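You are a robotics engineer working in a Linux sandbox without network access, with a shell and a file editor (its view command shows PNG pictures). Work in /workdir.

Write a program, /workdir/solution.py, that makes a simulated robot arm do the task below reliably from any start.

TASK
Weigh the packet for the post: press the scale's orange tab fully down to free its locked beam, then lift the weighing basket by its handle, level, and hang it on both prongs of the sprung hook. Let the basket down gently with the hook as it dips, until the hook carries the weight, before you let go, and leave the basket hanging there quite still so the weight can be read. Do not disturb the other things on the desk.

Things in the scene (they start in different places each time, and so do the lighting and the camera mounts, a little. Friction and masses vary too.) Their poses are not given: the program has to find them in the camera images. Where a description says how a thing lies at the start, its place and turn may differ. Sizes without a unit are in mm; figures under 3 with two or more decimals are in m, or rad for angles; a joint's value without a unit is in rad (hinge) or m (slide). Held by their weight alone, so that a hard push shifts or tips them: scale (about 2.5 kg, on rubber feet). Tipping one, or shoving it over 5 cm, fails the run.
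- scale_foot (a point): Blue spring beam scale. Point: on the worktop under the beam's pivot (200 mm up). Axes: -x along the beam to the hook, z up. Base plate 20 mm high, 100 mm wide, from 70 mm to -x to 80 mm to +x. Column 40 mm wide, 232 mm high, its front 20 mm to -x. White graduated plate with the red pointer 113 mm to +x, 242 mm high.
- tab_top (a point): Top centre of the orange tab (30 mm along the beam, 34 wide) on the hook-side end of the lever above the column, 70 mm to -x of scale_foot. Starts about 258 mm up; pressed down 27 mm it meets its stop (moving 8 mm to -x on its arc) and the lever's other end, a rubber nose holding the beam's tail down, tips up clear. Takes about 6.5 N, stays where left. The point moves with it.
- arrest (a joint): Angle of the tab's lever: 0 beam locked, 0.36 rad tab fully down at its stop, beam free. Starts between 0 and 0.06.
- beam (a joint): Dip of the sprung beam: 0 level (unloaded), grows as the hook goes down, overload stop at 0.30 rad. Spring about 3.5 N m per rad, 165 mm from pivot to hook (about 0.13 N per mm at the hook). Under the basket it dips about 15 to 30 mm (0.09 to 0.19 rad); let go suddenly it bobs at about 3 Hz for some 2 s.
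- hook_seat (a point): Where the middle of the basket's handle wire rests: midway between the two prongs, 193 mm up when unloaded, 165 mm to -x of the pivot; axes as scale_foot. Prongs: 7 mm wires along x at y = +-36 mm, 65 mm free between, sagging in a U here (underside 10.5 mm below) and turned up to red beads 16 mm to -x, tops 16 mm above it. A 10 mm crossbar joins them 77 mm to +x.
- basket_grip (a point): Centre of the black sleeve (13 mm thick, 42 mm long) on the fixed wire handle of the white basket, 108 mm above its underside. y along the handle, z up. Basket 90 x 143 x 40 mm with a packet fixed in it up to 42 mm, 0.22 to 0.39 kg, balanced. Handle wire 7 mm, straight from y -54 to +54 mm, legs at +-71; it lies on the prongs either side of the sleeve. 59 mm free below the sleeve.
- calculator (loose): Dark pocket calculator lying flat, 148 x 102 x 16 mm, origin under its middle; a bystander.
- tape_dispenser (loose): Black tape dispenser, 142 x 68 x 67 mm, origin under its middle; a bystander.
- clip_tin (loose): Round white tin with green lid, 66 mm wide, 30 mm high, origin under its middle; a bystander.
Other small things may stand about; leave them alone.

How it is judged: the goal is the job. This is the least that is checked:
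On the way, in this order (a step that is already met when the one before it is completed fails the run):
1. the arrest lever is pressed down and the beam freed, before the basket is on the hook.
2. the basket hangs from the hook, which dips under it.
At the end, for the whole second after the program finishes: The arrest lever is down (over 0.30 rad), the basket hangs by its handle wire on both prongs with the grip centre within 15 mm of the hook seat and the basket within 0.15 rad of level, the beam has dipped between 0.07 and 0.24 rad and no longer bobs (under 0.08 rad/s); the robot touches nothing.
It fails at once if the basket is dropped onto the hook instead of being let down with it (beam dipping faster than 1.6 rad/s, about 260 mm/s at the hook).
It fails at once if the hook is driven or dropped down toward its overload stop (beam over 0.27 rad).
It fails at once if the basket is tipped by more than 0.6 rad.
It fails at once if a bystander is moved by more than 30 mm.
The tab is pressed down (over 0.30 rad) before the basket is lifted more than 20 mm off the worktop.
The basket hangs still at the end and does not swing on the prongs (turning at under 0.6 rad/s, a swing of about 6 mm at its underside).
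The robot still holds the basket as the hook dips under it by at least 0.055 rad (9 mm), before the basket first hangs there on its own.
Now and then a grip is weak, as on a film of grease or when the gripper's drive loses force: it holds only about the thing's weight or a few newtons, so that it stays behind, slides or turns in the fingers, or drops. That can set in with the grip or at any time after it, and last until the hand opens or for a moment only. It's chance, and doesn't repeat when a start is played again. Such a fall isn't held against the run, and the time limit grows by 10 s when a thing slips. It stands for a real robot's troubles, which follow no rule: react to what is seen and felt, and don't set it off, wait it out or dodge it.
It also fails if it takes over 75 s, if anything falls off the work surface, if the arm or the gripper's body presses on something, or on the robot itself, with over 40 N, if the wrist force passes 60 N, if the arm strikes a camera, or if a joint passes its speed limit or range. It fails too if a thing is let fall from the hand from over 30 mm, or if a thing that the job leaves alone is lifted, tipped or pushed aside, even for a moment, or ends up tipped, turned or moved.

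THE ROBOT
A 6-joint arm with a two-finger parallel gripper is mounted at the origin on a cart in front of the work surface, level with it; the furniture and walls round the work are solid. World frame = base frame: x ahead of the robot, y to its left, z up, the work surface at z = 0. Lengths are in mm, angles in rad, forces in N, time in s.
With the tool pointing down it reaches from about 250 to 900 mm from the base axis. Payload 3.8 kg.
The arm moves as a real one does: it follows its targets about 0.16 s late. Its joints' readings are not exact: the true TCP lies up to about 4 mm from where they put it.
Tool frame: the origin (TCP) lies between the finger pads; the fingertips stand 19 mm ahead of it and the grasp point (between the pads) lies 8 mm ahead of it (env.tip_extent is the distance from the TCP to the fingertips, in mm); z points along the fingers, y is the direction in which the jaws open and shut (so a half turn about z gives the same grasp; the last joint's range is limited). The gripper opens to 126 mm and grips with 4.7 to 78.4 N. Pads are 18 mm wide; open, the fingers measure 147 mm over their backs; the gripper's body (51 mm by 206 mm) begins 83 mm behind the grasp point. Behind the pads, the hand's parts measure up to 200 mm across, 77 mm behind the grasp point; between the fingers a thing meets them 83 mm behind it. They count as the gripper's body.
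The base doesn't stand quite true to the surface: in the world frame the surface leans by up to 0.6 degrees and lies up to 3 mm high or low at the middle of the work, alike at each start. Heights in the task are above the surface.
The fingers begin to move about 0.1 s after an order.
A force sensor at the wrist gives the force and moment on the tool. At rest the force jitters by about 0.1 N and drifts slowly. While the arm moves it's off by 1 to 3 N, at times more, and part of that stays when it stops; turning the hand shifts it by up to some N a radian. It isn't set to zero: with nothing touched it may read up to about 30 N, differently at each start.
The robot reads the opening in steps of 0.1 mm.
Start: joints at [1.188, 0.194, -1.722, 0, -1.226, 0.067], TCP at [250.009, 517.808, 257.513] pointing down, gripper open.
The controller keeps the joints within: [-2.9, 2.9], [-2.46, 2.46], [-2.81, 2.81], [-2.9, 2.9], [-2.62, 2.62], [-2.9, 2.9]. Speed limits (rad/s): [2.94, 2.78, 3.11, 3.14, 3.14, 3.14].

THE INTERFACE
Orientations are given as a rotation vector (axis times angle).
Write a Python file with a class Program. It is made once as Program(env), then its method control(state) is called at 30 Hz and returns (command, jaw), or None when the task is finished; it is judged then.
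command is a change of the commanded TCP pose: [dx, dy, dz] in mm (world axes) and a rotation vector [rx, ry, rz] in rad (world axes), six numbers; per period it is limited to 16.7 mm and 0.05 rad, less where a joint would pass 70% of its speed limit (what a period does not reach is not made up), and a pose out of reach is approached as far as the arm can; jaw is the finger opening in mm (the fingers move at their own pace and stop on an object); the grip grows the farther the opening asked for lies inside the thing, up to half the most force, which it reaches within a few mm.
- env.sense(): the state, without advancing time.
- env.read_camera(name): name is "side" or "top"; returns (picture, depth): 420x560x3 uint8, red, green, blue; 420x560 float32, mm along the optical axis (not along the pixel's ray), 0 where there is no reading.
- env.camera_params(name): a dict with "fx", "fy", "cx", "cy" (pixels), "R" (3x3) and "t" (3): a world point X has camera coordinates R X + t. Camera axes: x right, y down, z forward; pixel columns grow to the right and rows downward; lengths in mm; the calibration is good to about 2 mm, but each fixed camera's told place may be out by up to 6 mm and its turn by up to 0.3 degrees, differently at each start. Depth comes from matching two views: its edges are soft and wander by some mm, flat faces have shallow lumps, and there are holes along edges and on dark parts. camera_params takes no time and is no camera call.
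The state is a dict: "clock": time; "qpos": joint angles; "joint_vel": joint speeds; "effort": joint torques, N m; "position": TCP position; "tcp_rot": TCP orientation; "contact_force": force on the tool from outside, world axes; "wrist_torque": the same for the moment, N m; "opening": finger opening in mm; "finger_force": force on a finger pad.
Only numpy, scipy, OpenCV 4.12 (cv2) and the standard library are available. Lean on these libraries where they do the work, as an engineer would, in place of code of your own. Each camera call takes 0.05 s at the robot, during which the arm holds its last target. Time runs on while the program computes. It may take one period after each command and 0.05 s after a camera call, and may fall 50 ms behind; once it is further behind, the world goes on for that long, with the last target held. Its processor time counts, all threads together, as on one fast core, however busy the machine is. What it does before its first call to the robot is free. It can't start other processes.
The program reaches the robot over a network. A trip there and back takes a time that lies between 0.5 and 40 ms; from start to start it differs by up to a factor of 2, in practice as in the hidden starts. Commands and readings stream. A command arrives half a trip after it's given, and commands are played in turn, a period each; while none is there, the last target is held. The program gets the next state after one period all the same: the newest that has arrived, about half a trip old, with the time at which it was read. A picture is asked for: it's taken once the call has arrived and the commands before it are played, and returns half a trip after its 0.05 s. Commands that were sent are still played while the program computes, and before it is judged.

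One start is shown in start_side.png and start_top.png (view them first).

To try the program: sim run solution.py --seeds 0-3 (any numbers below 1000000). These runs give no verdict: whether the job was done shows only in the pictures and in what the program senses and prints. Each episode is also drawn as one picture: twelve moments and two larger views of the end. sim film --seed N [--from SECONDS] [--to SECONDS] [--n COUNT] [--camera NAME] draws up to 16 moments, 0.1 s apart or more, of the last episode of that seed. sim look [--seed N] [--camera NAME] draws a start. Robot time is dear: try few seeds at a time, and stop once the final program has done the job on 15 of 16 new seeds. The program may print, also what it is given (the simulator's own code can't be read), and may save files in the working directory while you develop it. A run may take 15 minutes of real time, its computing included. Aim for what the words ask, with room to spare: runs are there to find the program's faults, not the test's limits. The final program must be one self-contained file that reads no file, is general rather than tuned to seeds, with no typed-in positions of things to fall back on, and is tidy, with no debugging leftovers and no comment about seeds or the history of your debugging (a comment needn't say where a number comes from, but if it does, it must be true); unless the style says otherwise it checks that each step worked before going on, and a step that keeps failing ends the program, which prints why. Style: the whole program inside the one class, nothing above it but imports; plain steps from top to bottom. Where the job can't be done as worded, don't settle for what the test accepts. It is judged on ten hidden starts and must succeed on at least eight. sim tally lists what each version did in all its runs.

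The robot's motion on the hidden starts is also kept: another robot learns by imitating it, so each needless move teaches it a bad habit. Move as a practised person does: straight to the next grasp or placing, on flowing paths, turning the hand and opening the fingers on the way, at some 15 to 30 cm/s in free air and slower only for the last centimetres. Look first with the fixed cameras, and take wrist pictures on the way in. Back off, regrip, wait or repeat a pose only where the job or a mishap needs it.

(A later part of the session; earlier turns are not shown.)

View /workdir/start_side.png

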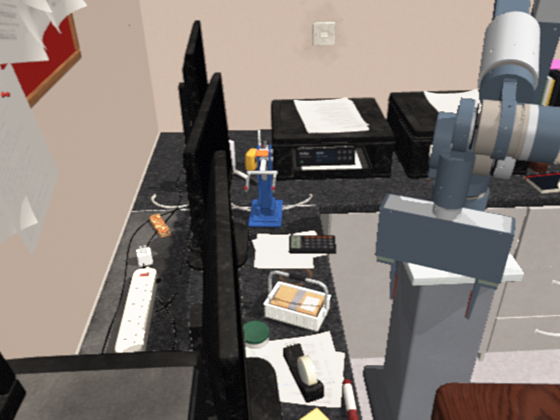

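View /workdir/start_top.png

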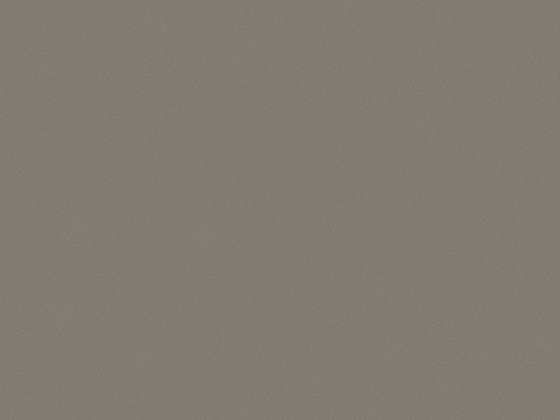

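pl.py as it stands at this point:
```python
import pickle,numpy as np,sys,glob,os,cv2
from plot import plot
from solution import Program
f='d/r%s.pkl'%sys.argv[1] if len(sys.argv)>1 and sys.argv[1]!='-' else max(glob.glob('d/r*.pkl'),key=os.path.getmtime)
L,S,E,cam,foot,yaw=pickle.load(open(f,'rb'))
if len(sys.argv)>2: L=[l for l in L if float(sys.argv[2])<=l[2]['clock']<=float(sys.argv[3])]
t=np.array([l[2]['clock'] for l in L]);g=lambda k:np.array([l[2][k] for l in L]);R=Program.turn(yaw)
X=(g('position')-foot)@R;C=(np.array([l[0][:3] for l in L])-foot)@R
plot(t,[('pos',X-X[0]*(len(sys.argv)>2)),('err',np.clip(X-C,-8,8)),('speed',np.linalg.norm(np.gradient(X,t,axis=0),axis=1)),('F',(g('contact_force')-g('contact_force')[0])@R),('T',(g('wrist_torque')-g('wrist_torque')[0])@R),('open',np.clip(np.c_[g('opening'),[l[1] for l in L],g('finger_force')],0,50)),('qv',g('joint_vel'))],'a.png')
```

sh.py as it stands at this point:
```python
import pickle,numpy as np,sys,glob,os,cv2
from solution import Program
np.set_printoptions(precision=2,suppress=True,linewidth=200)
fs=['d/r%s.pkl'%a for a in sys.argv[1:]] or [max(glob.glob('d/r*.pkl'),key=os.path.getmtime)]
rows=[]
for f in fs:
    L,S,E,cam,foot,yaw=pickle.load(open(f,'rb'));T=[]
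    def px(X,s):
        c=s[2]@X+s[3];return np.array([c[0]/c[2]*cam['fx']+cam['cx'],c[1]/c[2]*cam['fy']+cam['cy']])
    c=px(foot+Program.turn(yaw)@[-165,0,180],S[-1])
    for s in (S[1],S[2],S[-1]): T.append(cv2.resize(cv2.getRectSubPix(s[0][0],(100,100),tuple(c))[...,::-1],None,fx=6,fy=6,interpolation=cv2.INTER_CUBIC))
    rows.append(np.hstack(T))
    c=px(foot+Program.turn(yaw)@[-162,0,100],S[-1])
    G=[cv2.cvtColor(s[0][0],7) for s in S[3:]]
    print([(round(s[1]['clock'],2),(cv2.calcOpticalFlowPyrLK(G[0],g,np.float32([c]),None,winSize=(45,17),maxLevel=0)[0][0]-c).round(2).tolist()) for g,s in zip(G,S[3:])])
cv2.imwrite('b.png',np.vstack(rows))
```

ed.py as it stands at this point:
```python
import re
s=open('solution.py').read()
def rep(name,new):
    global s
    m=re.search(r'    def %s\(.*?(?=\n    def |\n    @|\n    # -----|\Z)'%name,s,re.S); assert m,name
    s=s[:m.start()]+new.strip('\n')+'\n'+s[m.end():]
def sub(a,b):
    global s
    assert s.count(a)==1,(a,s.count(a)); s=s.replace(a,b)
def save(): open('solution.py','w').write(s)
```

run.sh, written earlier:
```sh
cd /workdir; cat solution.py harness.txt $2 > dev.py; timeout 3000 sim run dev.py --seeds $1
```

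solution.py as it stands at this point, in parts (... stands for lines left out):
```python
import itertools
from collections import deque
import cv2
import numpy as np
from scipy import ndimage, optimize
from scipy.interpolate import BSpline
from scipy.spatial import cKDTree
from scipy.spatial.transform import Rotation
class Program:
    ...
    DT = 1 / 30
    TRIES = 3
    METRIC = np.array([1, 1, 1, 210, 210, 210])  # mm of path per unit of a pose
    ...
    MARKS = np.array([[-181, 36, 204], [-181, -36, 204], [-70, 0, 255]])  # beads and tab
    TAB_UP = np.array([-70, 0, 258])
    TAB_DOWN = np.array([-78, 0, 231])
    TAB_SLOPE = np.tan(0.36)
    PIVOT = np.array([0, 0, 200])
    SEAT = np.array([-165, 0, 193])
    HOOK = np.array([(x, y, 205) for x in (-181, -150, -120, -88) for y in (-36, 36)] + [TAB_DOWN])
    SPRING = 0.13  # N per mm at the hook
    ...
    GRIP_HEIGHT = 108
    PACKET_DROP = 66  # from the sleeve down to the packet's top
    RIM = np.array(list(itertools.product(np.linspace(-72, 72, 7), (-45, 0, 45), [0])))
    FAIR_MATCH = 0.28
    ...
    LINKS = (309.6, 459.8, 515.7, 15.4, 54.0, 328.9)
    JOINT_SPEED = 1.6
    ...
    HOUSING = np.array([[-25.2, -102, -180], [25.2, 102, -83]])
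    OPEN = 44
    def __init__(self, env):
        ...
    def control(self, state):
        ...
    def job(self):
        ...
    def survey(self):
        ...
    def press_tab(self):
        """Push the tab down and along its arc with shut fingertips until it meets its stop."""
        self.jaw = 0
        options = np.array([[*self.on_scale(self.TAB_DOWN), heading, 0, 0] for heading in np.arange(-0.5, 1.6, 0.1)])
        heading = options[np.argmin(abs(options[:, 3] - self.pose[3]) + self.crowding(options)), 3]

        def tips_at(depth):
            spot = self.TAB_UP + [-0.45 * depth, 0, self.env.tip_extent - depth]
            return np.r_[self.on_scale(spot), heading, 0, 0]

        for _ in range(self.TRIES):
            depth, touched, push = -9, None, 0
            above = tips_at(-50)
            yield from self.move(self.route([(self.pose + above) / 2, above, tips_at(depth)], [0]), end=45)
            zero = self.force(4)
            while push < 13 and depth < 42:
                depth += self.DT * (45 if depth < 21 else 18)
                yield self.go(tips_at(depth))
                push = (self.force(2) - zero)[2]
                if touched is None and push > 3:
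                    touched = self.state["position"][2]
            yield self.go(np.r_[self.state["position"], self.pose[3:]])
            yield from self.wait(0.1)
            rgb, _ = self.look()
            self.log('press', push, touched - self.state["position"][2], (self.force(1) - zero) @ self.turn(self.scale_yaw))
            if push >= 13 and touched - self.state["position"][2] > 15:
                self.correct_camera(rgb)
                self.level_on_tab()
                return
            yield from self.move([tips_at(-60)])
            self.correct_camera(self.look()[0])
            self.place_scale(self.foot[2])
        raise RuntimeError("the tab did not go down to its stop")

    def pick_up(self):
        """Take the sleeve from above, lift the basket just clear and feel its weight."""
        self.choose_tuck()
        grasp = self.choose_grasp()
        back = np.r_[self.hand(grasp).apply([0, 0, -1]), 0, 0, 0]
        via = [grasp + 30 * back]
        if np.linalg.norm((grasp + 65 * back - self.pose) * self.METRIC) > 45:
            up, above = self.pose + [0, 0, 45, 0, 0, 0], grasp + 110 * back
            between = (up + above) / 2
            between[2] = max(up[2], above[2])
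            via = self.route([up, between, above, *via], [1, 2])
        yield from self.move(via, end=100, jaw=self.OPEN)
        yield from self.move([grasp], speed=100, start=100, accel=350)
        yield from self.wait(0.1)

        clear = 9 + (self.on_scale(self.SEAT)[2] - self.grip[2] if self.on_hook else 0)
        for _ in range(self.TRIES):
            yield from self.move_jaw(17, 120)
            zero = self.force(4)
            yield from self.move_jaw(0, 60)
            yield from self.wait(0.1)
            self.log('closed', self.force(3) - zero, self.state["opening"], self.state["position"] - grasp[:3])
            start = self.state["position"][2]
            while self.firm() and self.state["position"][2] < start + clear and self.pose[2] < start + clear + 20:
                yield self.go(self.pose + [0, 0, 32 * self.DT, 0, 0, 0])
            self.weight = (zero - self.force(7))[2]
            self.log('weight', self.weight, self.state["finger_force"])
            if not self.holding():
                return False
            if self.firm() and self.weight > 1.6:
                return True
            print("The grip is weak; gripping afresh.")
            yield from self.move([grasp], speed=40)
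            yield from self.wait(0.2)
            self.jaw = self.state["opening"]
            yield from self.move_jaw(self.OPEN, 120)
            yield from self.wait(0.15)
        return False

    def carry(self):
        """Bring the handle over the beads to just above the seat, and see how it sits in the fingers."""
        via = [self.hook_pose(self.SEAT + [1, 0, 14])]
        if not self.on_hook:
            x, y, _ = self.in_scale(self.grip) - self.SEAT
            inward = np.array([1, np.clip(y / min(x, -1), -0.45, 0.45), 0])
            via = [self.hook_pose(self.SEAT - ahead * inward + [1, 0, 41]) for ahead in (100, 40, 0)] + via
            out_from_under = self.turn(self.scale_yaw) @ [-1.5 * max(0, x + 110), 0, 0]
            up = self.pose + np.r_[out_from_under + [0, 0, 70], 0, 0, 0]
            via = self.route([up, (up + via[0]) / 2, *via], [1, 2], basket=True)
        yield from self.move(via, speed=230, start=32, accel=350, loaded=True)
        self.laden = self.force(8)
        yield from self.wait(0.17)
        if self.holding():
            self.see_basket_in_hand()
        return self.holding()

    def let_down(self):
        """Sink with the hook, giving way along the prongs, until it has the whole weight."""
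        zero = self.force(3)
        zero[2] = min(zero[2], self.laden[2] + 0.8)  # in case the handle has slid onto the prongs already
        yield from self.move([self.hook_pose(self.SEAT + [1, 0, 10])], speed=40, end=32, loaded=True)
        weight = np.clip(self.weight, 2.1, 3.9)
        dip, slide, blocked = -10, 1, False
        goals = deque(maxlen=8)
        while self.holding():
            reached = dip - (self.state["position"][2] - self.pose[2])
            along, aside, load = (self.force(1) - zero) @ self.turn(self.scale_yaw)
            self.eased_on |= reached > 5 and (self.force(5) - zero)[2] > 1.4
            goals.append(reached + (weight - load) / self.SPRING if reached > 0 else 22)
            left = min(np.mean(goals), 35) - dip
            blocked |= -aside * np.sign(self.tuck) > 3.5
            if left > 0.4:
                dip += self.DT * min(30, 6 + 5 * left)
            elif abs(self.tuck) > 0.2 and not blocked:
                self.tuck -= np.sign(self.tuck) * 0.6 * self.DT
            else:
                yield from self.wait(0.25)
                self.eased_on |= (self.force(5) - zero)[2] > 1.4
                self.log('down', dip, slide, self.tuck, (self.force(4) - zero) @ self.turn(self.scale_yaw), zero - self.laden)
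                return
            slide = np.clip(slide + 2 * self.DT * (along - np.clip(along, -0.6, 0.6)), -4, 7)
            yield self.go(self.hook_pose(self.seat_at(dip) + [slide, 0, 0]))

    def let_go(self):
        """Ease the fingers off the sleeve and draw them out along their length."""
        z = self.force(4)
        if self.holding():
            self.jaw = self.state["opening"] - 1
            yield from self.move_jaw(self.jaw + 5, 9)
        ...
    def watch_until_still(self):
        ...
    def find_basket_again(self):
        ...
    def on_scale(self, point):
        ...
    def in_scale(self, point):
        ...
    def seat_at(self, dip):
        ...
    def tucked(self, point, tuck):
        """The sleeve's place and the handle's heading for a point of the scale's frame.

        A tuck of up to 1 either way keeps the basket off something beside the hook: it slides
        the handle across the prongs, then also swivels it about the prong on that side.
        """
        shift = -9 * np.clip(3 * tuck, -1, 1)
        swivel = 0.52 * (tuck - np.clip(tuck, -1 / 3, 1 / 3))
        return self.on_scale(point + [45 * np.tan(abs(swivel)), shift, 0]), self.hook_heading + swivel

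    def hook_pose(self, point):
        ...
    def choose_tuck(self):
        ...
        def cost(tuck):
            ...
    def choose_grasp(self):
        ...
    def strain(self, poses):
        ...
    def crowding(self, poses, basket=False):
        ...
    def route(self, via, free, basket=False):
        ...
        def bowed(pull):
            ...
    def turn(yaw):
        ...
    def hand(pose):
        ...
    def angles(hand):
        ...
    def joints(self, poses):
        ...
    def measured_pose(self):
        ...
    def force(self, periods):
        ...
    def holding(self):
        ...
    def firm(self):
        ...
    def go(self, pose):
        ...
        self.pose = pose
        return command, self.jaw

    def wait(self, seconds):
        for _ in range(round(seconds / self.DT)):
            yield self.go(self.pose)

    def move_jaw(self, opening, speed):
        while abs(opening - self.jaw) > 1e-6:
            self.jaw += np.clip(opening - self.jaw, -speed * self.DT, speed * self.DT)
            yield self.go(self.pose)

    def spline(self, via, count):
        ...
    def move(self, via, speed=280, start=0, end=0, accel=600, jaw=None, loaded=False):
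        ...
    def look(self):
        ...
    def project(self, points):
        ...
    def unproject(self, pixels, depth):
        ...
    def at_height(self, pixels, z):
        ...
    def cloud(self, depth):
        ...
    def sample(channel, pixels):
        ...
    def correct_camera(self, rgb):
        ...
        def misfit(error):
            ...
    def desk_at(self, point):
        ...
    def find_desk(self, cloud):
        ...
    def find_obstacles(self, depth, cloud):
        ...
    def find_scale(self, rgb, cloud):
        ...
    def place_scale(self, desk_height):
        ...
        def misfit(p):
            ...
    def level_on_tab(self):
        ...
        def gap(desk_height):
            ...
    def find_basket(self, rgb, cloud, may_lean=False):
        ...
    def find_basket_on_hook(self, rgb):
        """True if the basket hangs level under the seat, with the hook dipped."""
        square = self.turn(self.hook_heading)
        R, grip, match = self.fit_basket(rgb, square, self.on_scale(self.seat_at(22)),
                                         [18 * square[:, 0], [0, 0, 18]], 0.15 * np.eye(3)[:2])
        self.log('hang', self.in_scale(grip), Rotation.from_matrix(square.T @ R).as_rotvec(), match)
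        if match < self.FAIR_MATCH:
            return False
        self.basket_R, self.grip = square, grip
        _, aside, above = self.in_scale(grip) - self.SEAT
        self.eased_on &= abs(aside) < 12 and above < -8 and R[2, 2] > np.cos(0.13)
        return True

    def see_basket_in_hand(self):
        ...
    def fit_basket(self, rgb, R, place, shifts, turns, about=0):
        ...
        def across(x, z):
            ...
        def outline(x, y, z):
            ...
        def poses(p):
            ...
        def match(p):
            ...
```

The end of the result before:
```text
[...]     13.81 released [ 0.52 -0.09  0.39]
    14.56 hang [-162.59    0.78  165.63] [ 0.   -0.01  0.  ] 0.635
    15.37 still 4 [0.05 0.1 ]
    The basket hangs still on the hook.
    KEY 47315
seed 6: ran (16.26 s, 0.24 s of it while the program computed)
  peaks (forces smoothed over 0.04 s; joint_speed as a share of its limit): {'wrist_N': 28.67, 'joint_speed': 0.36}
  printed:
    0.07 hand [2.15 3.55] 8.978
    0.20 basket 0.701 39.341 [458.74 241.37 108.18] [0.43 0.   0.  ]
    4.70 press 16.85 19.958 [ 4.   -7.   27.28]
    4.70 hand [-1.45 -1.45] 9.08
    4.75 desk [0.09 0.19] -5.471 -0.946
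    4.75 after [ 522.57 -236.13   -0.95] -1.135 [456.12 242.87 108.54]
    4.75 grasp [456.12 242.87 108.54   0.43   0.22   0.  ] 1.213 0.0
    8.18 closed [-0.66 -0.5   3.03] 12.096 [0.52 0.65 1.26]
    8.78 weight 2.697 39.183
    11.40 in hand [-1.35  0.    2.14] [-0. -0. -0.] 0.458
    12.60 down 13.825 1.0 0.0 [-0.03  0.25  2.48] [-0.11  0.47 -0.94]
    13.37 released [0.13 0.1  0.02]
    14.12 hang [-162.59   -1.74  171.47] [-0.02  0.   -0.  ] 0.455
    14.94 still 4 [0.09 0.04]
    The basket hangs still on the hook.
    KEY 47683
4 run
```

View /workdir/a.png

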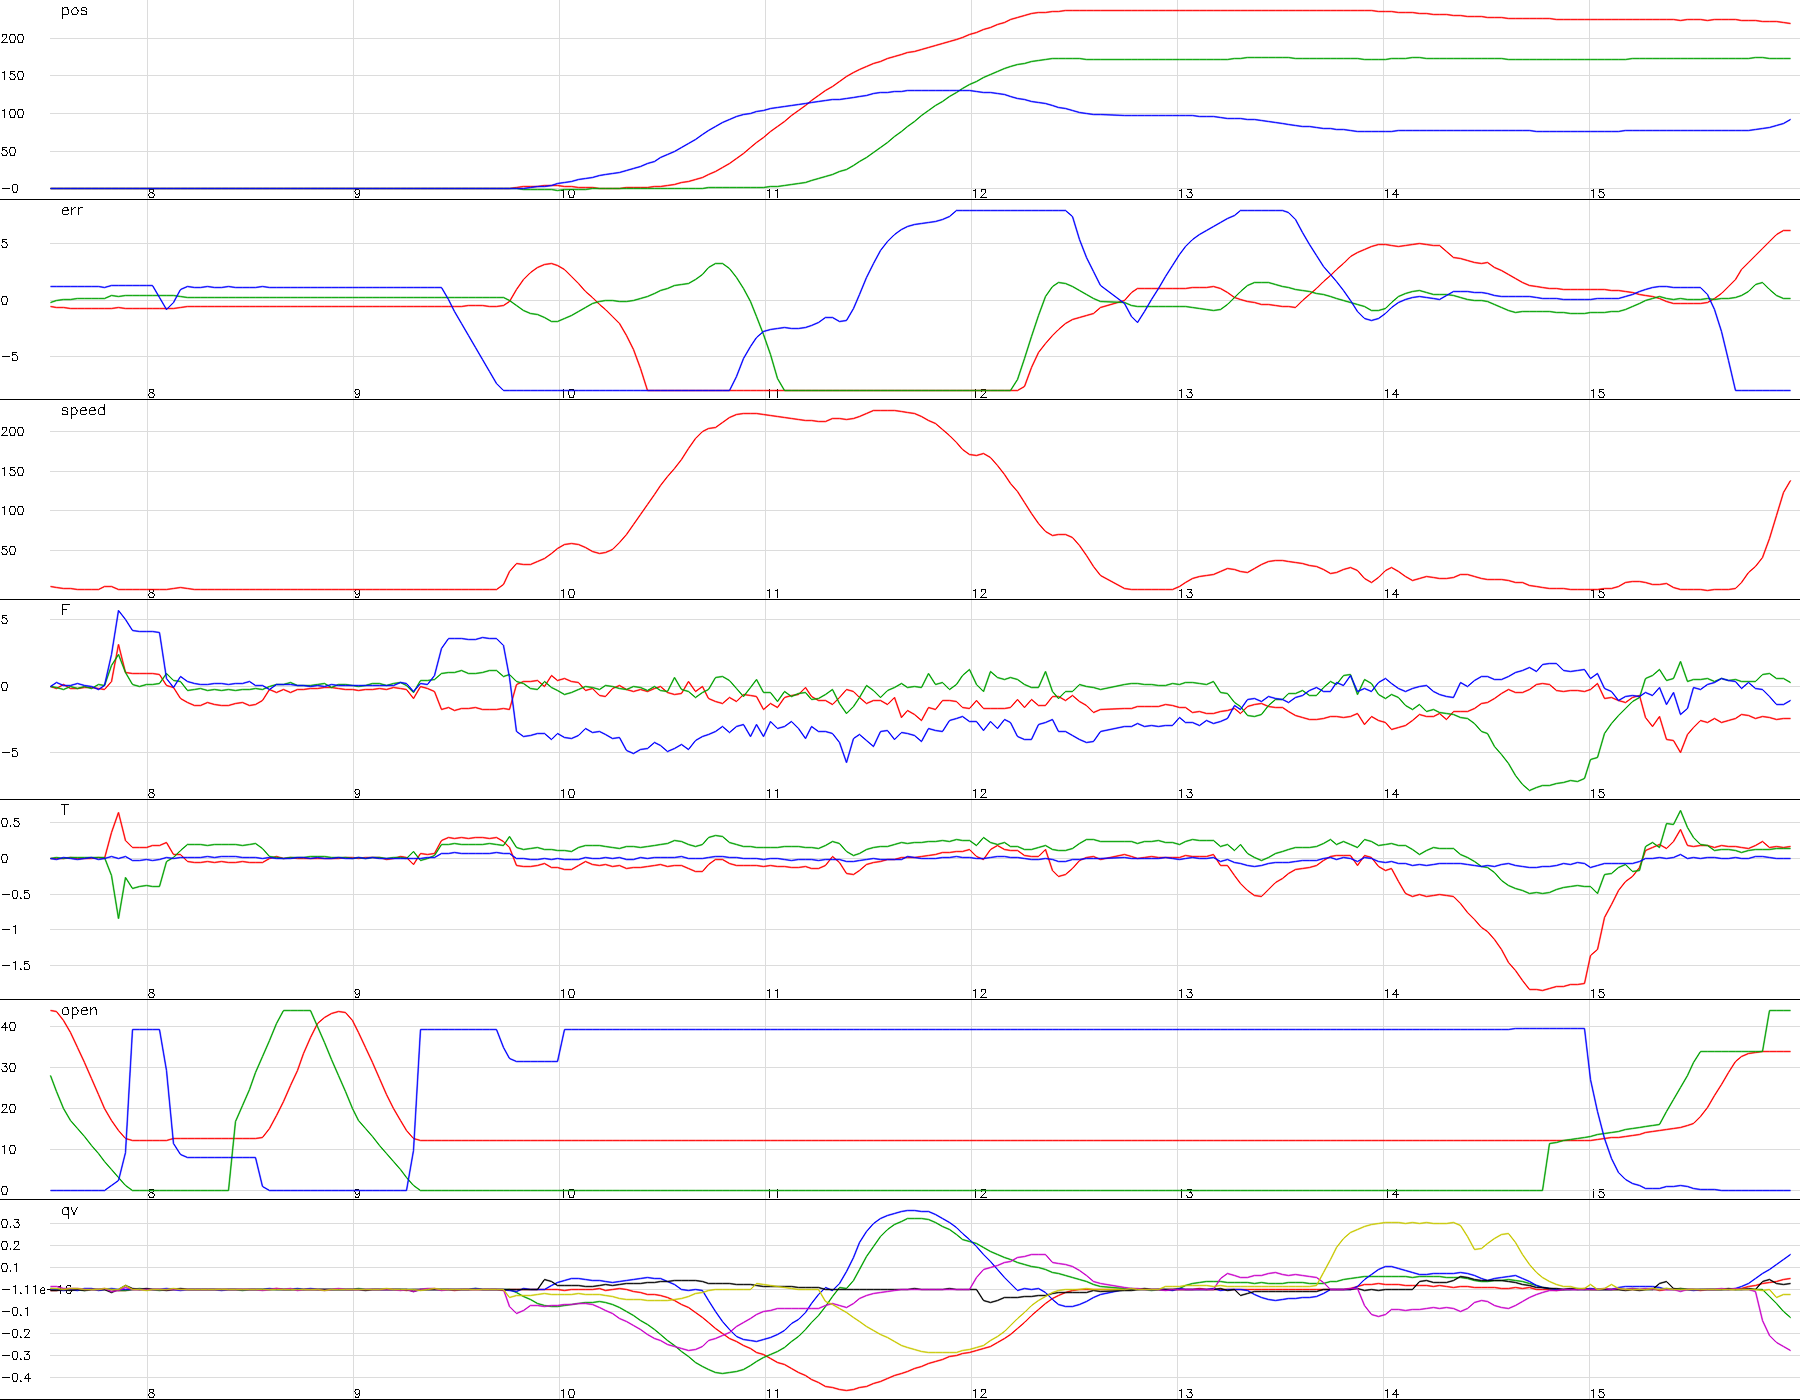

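```bash
cd /workdir; python3 pl.py 47683 10.5 14; cp a.png c.png;  python3 pl.py 47683 3 5.4; python3 sh.py 47683 49366 47074 >/dev/null
```

View /workdir/c.png

View /workdir/a.png

View /workdir/b.png

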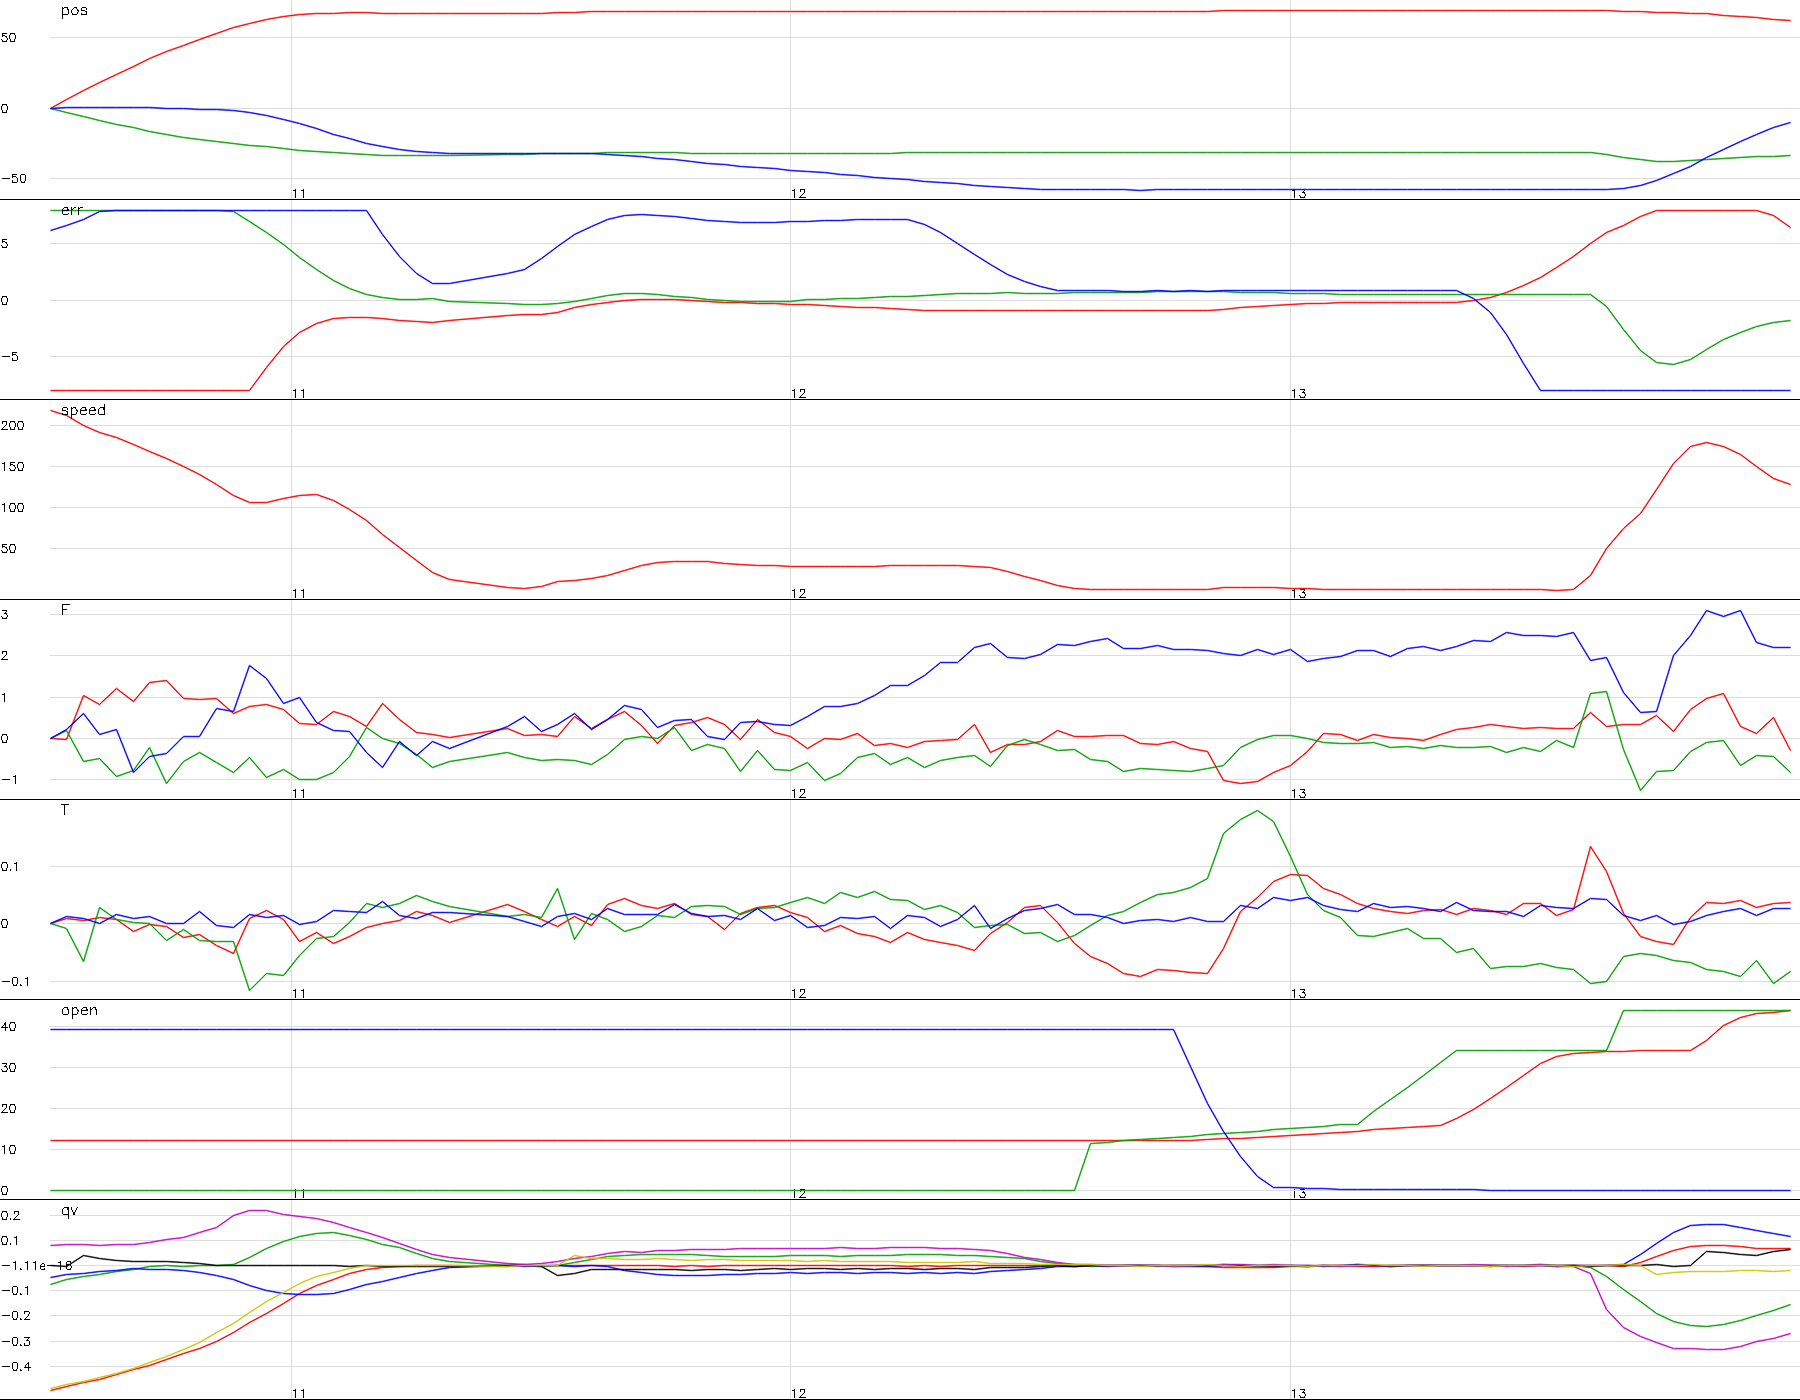

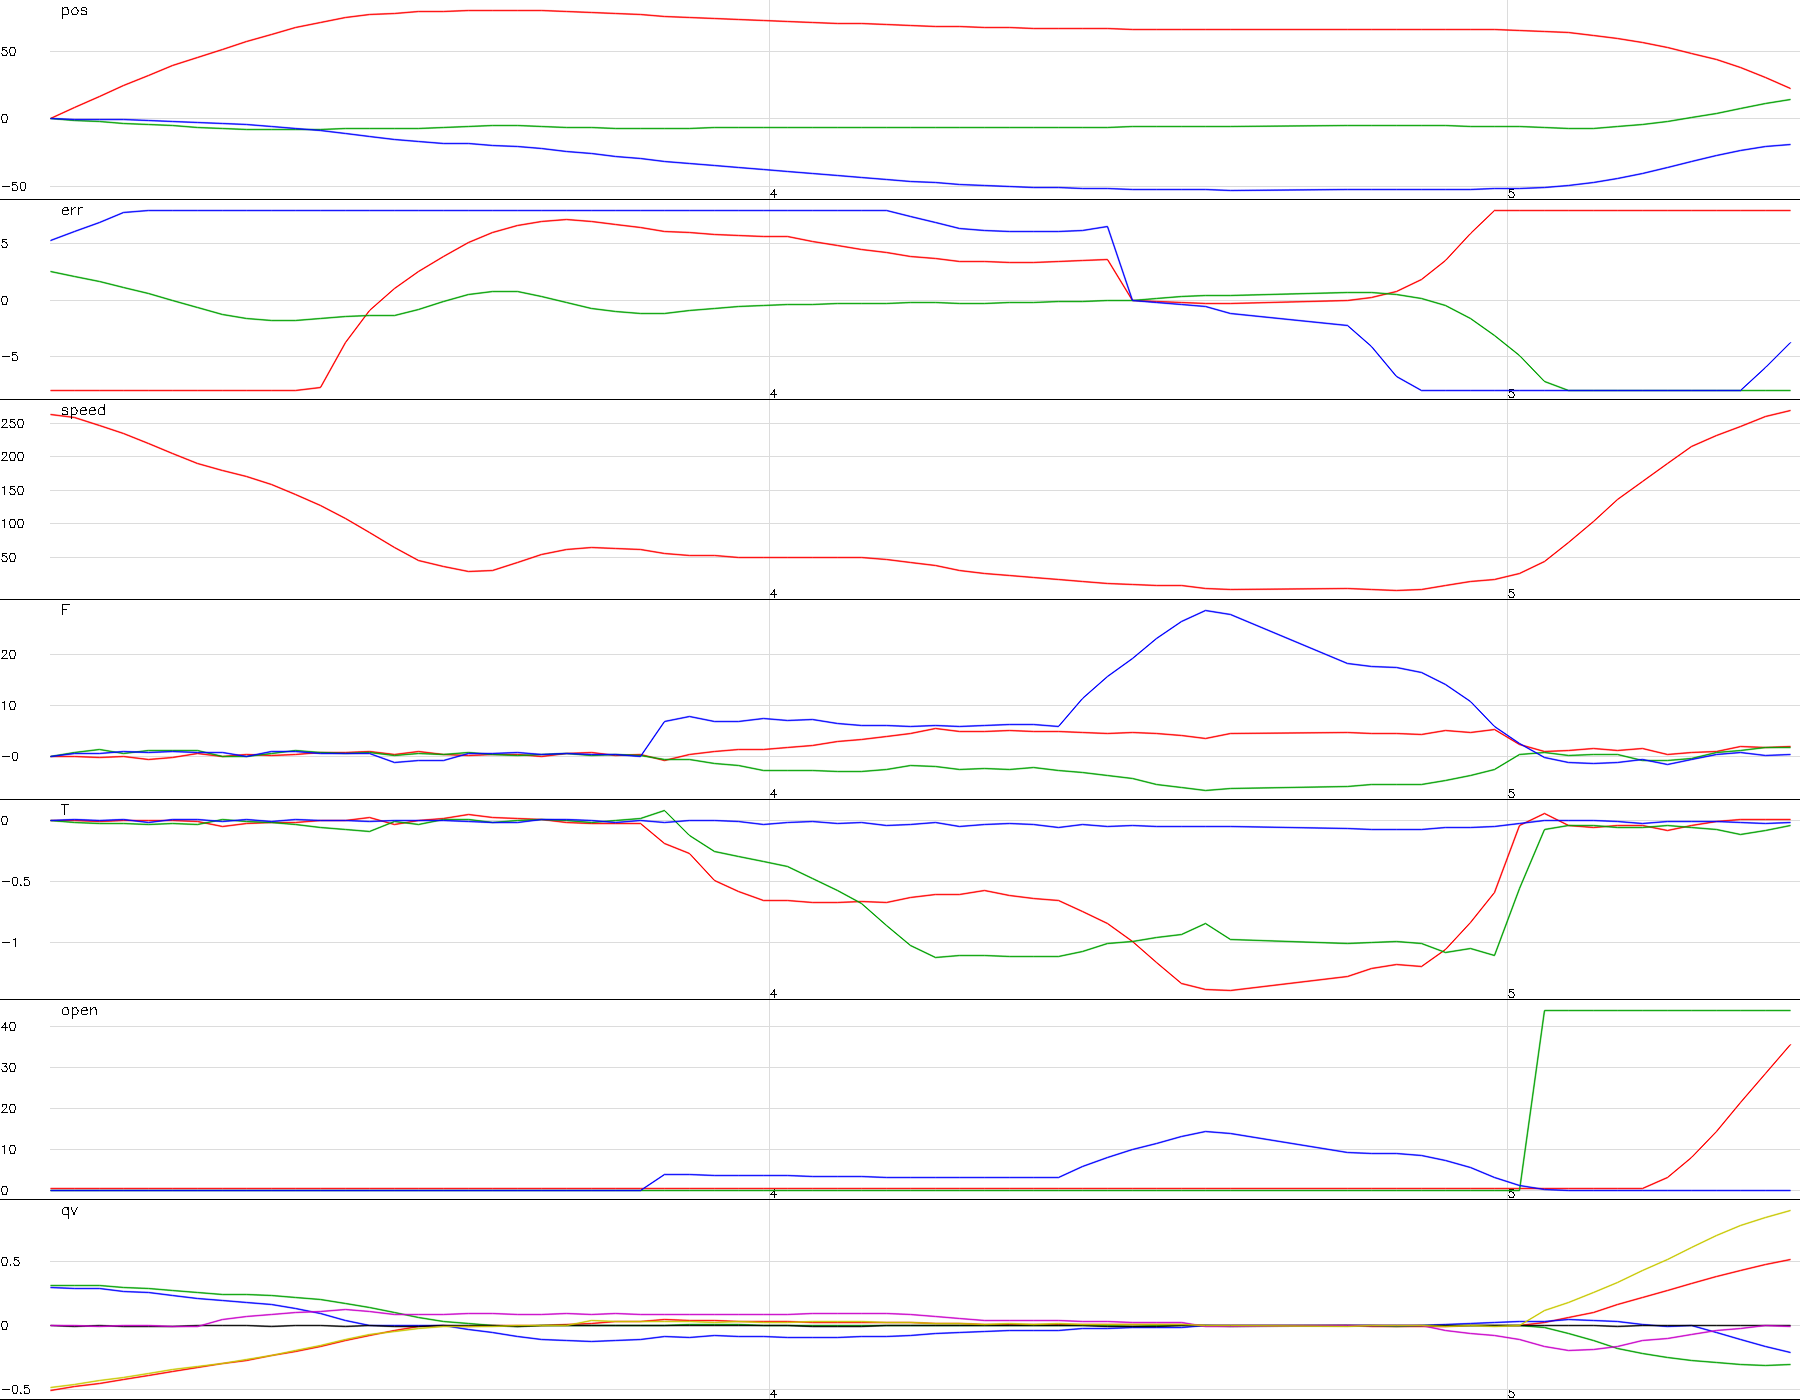

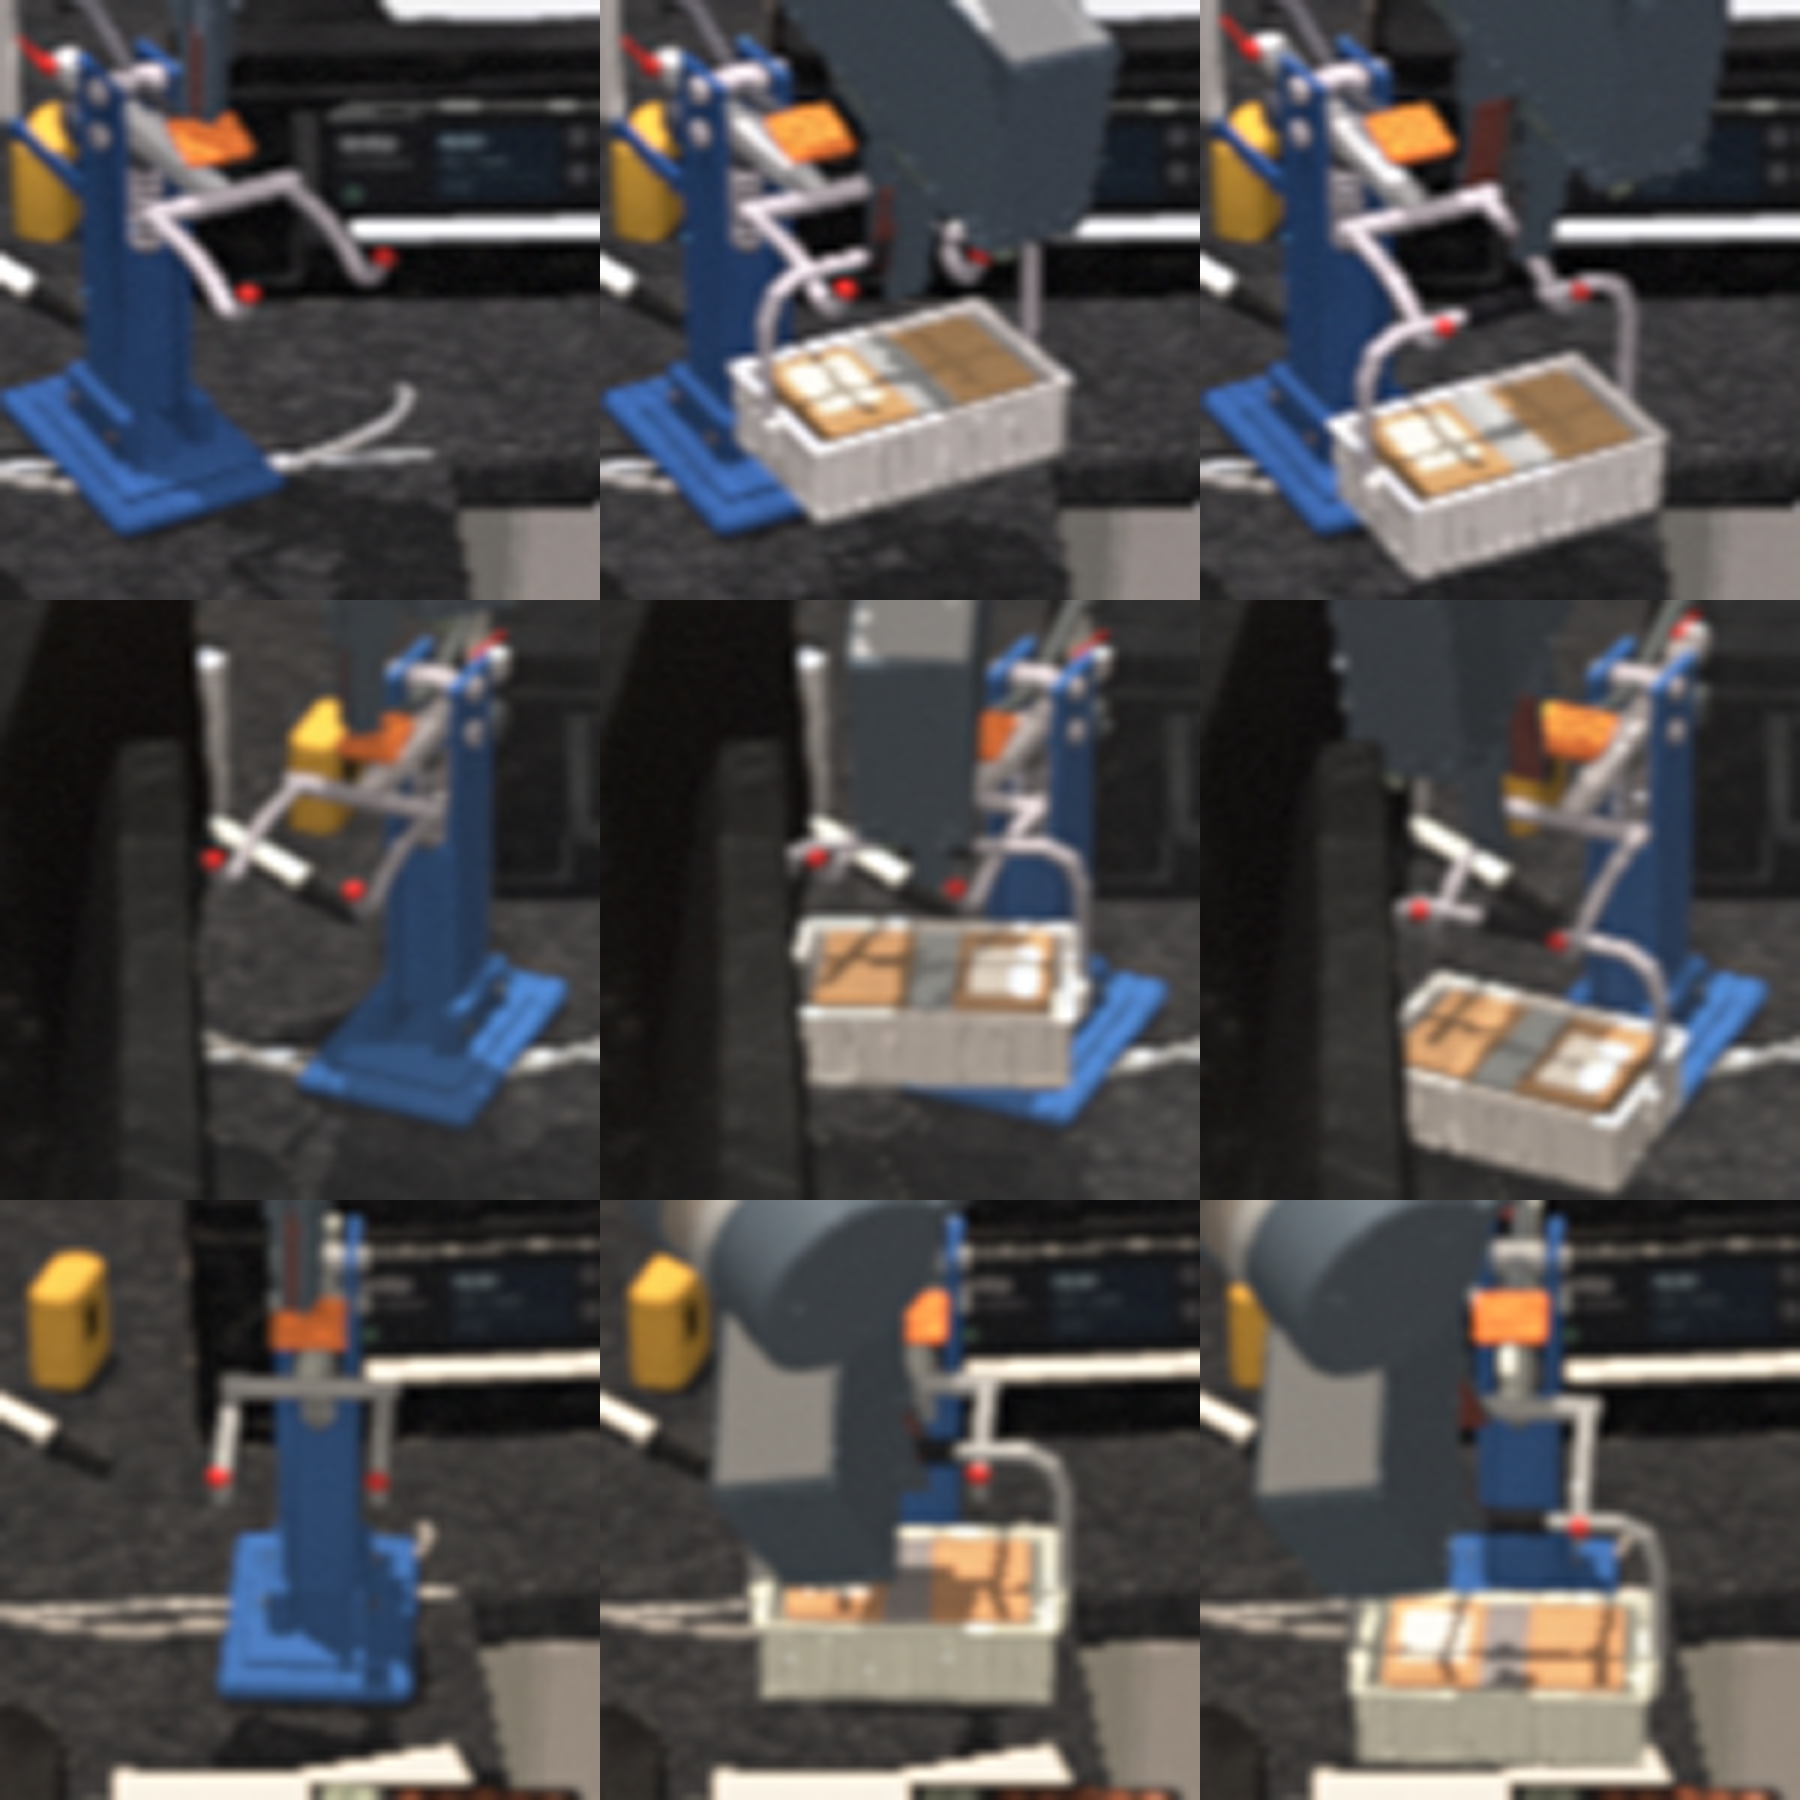

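```bash
cd /workdir; cat > e4.py <<'E'
from ed import *
sub('''            depth, touched, push = -9, None, 0
''','''            depth, push = -9, 0
''')
sub('''            while push < 13 and depth < 42:
                depth += self.DT * (45 if depth < 21 else 18)''','''            while push < 13 and depth < 42:
                depth += self.DT * (45 if depth < 21 else 16)''')
sub('''                if touched is None and push > 3:
                    touched = self.state["position"][2]
''','')
sub('''            self.log('press', push, touched - self.state["position"][2],''','''            tips = self.state["position"][2] - self.env.tip_extent
            self.log('press', push, tips,''')
sub('''touched - self.state["position"][2] > 15:''','''abs(tips - self.TAB_DOWN[2]) < 13:''')
sub('''        yield from self.wait(0.1)

        clear''','''        yield from self.arrive()

        clear''')
sub('''    def move_jaw(self''','''    def arrive(self):
        """Wait for the arm to reach its target, making up any motion the controller left out."""
        target = self.pose
        for _ in range(self.TRIES):
            for _ in range(15):
                yield self.go(target)
                if np.linalg.norm(self.state["position"] - target[:3]) < 3.5:
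                    return
            self.log('RESYNC', self.state["position"] - target[:3])
            self.pose = self.measured_pose()
            self.pose[3] = np.unwrap([target[3], self.pose[3]])[1]
            yield from self.move([target], speed=60)
        raise RuntimeError("the hand does not get to the handle")

    def move_jaw(self''')
rep('let_down','''
    def let_down(self):
        """Sink with the hook, giving way along the prongs, until it has the whole weight."""
        zero = self.force(3)
        yield from self.move([self.hook_pose(self.SEAT + [1, 0, 11])], speed=40, end=30, loaded=True)
        weight = np.clip(self.weight, 2.1, 3.9)
        dip, slide, blocked, rested = -11, 1, False, 0
        goals = deque(maxlen=8)
        while self.holding() and rested < 8:
            reached = dip - (self.state["position"][2] - self.pose[2])
            if reached < -6:
                zero = self.force(10)
                zero[2] = min(zero[2], self.laden[2] + 0.8)  # the handle may have slid onto the prongs already
            along, aside, load = (self.force(1) - zero) @ self.turn(self.scale_yaw)
            self.eased_on |= reached > 5 and (self.force(5) - zero)[2] > 1.4
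            goals.append(reached + (weight - load) / self.SPRING if reached > 0 else 22)
            left = min(np.mean(goals), 35) - dip
            blocked |= -aside * np.sign(self.tuck) > 3
            if left > 0.8:
                dip += self.DT * min(30, 6 + 5 * left)
            elif abs(self.tuck) > 0.2 and not blocked:
                self.tuck -= np.sign(self.tuck) * 0.5 * self.DT
            else:
                rested += 1
            slide = np.clip(slide + 2 * self.DT * (along - np.clip(along, -0.6, 0.6)), -4, 7)
            yield self.go(self.hook_pose(self.seat_at(dip) + [slide, 0, 0]))
        self.log('down', dip, slide, self.tuck, (self.force(4) - zero) @ self.turn(self.scale_yaw), zero - self.laden)
''')
sub('''the handle across the prongs, then also swivels it about the prong on that side.''','''the handle across the prongs, then also swivels it about the prong on that side, which
        takes it up the other prong's slope.''')
sub('''        return self.on_scale(point + [45 * np.tan(abs(swivel)), shift, 0]), self.hook_heading + swivel''','''        inward = 45 * np.tan(abs(swivel))
        return self.on_scale(point + [inward, shift, 0.6 * inward]), self.hook_heading + swivel''')
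sub("abs(aside) < 12","abs(aside) < 14")
sub('''        self.laden = self.force(8)
''','''        self.laden = self.force(20)
''')
save()
E
python3 e4.py
cat > inj.txt <<'E'

_H = Program
class Program(_H):
    # test only: let the basket fall once, at a distance from the seat that depends on the start
    fired=None
    def control(self,state):
        out=super().control(state)
        if out is None: return None
        if self.fired is None and hasattr(self,'weight') and self.firm():
            d=np.linalg.norm((self.in_scale(state['position'])-self.SEAT)[:2])
            if d<PLAN.get(round(self.told_t[0]*100),0): self.fired=state['clock'];print('INJECT',state['clock'],d,state['position'])
        if self.fired is not None and state['clock']<self.fired+0.1: return out[0],19
        return out
PLAN={47585:200,48467:110,47315:65,47683:12}
E
bash run.sh 0,3,5,6 inj.txt | grep -v -e before -e desk -e ' hand \[.*\] [0-9.]*$'
```

```text
seed 0: ran (22.99 s, 0.51 s of it while the program computed)
  peaks (forces smoothed over 0.04 s; joint_speed as a share of its limit): {'wrist_N': 19.1, 'joint_speed': 0.51}
  printed:
    0.29 basket 0.577 37.566 [497.44 179.21 113.05] [2.38 0.   0.  ]
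    5.35 press 13.305 228.094 [ 2.02 -1.93 18.8 ]
    5.35 after [ 487.65 -243.34   -0.12] -1.451 [495.32 171.37 108.43]
    5.40 grasp [495.32 171.37 108.43  -0.76   0.22  -0.24] 3.656 0.0
    9.07 closed [-0.59 -0.16  3.  ] 12.096 [0.39 0.55 1.1 ]
    9.63 weight 2.516 39.192
    INJECT 10.6333 198.77300186445484 [489.49 118.08 214.92]
    11.53 released [-1.64 -0.07 -0.31]
    12.28 hang [-162.59   -6.08  169.07] [-0.03 -0.07  0.  ] 0.036
    12.47 basket 0.624 40.003 [490.79  90.88 108.26] [2.95 0.   0.  ]
    The basket is not properly hung.
    12.47 grasp [490.79  90.88 108.26  -0.2    0.22   0.  ] 1.285 0.0
    14.93 closed [0.91 0.18 6.42] 12.096 [0.71 0.59 1.38]
    15.53 weight 3.024 39.199
    19.38 down 26.787 0.356 0.0 [-0.92  0.36  2.7 ] [-0.13  0.63 -0.28]
    20.14 released [ 0.98 -0.37 -0.35]
    20.89 hang [-162.59    0.54  171.8 ] [-0.    0.01  0.  ] 0.514
    21.68 still 4 [0.06 0.02]
    The basket hangs still on the hook.
    KEY 47585
seed 3: ran (23.12 s, 0.41 s of it while the program computed)
  peaks (forces smoothed over 0.04 s; joint_speed as a share of its limit): {'wrist_N': 22.18, 'joint_speed': 0.47}
  printed:
    0.23 basket 0.697 39.417 [472.34 242.96 113.07] [2.66 0.   0.  ]
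    4.97 press 14.931 232.043 [ 2.68 -2.41 21.81]
    5.03 after [ 413.96 -216.88    0.18] -1.651 [468.87 242.19 110.01]
    5.03 grasp [468.87 242.19 110.01  -0.48   0.22   0.  ] 2.071 0.0
    8.70 closed [-1.04  0.92  2.03] 12.096 [0.27 0.81 1.13]
    9.30 weight 3.139 39.193
    INJECT 10.8333 104.05103612078487 [442.76  50.47 237.36]
    11.73 released [-0.83  0.1  -0.2 ]
    12.48 hang [-162.59  -17.56  168.85] [-0.07  0.09  0.  ] 0.03
    12.67 basket 0.464 54.52 [432.4    2.82 121.73] [2.83 0.03 0.02]
    The basket is not properly hung.
    12.67 grasp [432.4    2.82 121.73  -0.32   0.45  -0.02] 2.044 0.0
    15.13 closed [ 0.06 -1.68  9.05] 11.952 [1.41 0.12 1.75]
    15.73 weight 3.141 39.193
    19.45 down 26.064 0.693 0.0 [-0.34  0.04  3.18] [0.08 0.12 0.32]
    20.25 released [ 0.27 -0.16 -0.27]
    20.99 hang [-162.59    1.07  169.62] [0.03 0.   0.  ] 0.491
    21.81 still 4 [0.04 0.09]
    The basket hangs still on the hook.
    KEY 48467
seed 5: ran (24.56 s, 0.54 s of it while the program computed)
  peaks (forces smoothed over 0.04 s; joint_speed as a share of its limit): {'wrist_N': 21.78, 'joint_speed': 0.42}
  printed:
    0.28 basket 0.809 38.339 [493.95 331.39 109.52] [0.59 0.   0.  ]
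    4.55 press 14.422 233.096 [ 2.86 -1.71 21.59]
    4.61 after [ 439.45 -165.13    0.24] -1.823 [491.98 329.4  110.03]
    4.61 grasp [491.98 329.4  110.03   0.59   0.22   0.  ] 1.976 0.0
    8.01 closed [-0.54 -1.04  3.5 ] 12.096 [0.59 0.7  1.41]
    8.61 weight 3.937 39.199
    INJECT 10.6417 62.51927042339967 [484.55  57.03 238.56]
    11.54 released [-0.18 -0.41 -0.15]
    12.29 hang [-162.59   -4.43  177.93] [-0.15 -0.07 -0.  ] 0.057
    12.51 basket 0.551 49.401 [525.02  -4.02 115.63] [ 2.18  0.11 -0.08]
    The basket is not properly hung.
    12.51 grasp [525.02  -4.02 115.63  -0.94   0.33  -0.28] 28.774 0.0
    12.51 route 20
    15.11 closed [1.34 2.24 0.55] 11.952 [0.43 0.32 1.25]
    15.74 weight 5.554 45.48
    15.74 route 90
    20.19 down 30.252 0.977 0.0 [-0.51 -0.71  3.8 ] [0.14 0.35 0.2 ]
    20.99 released [ 0.69  0.52 -0.1 ]
    21.74 hang [-162.59   -1.7   164.72] [ 0.03 -0.05  0.  ] 0.528
    23.25 still 9 [0.19 0.2 ]
    The basket hangs still on the hook.
    KEY 47315
seed 6: ran (25.23 s, 0.45 s of it while the program computed)
  peaks (forces smoothed over 0.04 s; joint_speed as a share of its limit): {'wrist_N': 24.31, 'joint_speed': 0.36}
  printed:
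    0.29 basket 0.701 39.341 [458.74 241.37 108.18] [0.43 0.   0.  ]
    4.79 press 13.81 235.162 [ 4.09 -5.81 22.57]
    4.86 after [ 522.58 -235.95   -0.84] -1.135 [456.13 242.98 108.64]
    4.86 grasp [456.13 242.98 108.64   0.43   0.22   0.  ] 1.213 0.0
    8.29 closed [-0.61 -0.53  3.2 ] 12.096 [0.52 0.66 1.24]
    8.89 weight 2.701 39.183
    INJECT 11.025 10.618696318130455 [456.1  -76.24 236.44]
    11.82 released [0.15 0.35 0.58]
    12.57 hang [-162.59   -3.17  171.75] [-0.02  0.01  0.  ] 0.467
    The basket is not properly hung.
    12.57 grasp [451.07 -89.89 170.91   0.44   0.22   0.  ] 0.88 0.0
    14.39 closed [-0.22  0.57 -0.  ] 11.232 [0.49 0.51 1.15]
    15.56 weight 2.57 38.451
    17.64 down 19.606 0.153 0.0 [-1.32  0.56  2.16] [ 0.04 -0.22  0.13]
    18.44 released [ 1.09 -0.71  0.21]
    19.19 hang [-162.59   -1.05  172.4 ] [0.03 0.01 0.  ] 0.428
    23.87 still 30 [0.18 0.04]
    The basket hangs still on the hook.
    KEY 47683
seed 0 drawn, picture: /workdir/pics/film_30_0.png
seed 3 drawn, picture: /workdir/pics/film_30_3.png
seed 5 drawn, picture: /workdir/pics/film_30_5.png
seed 6 drawn, picture: /workdir/pics/film_30_6.png
4 run
```

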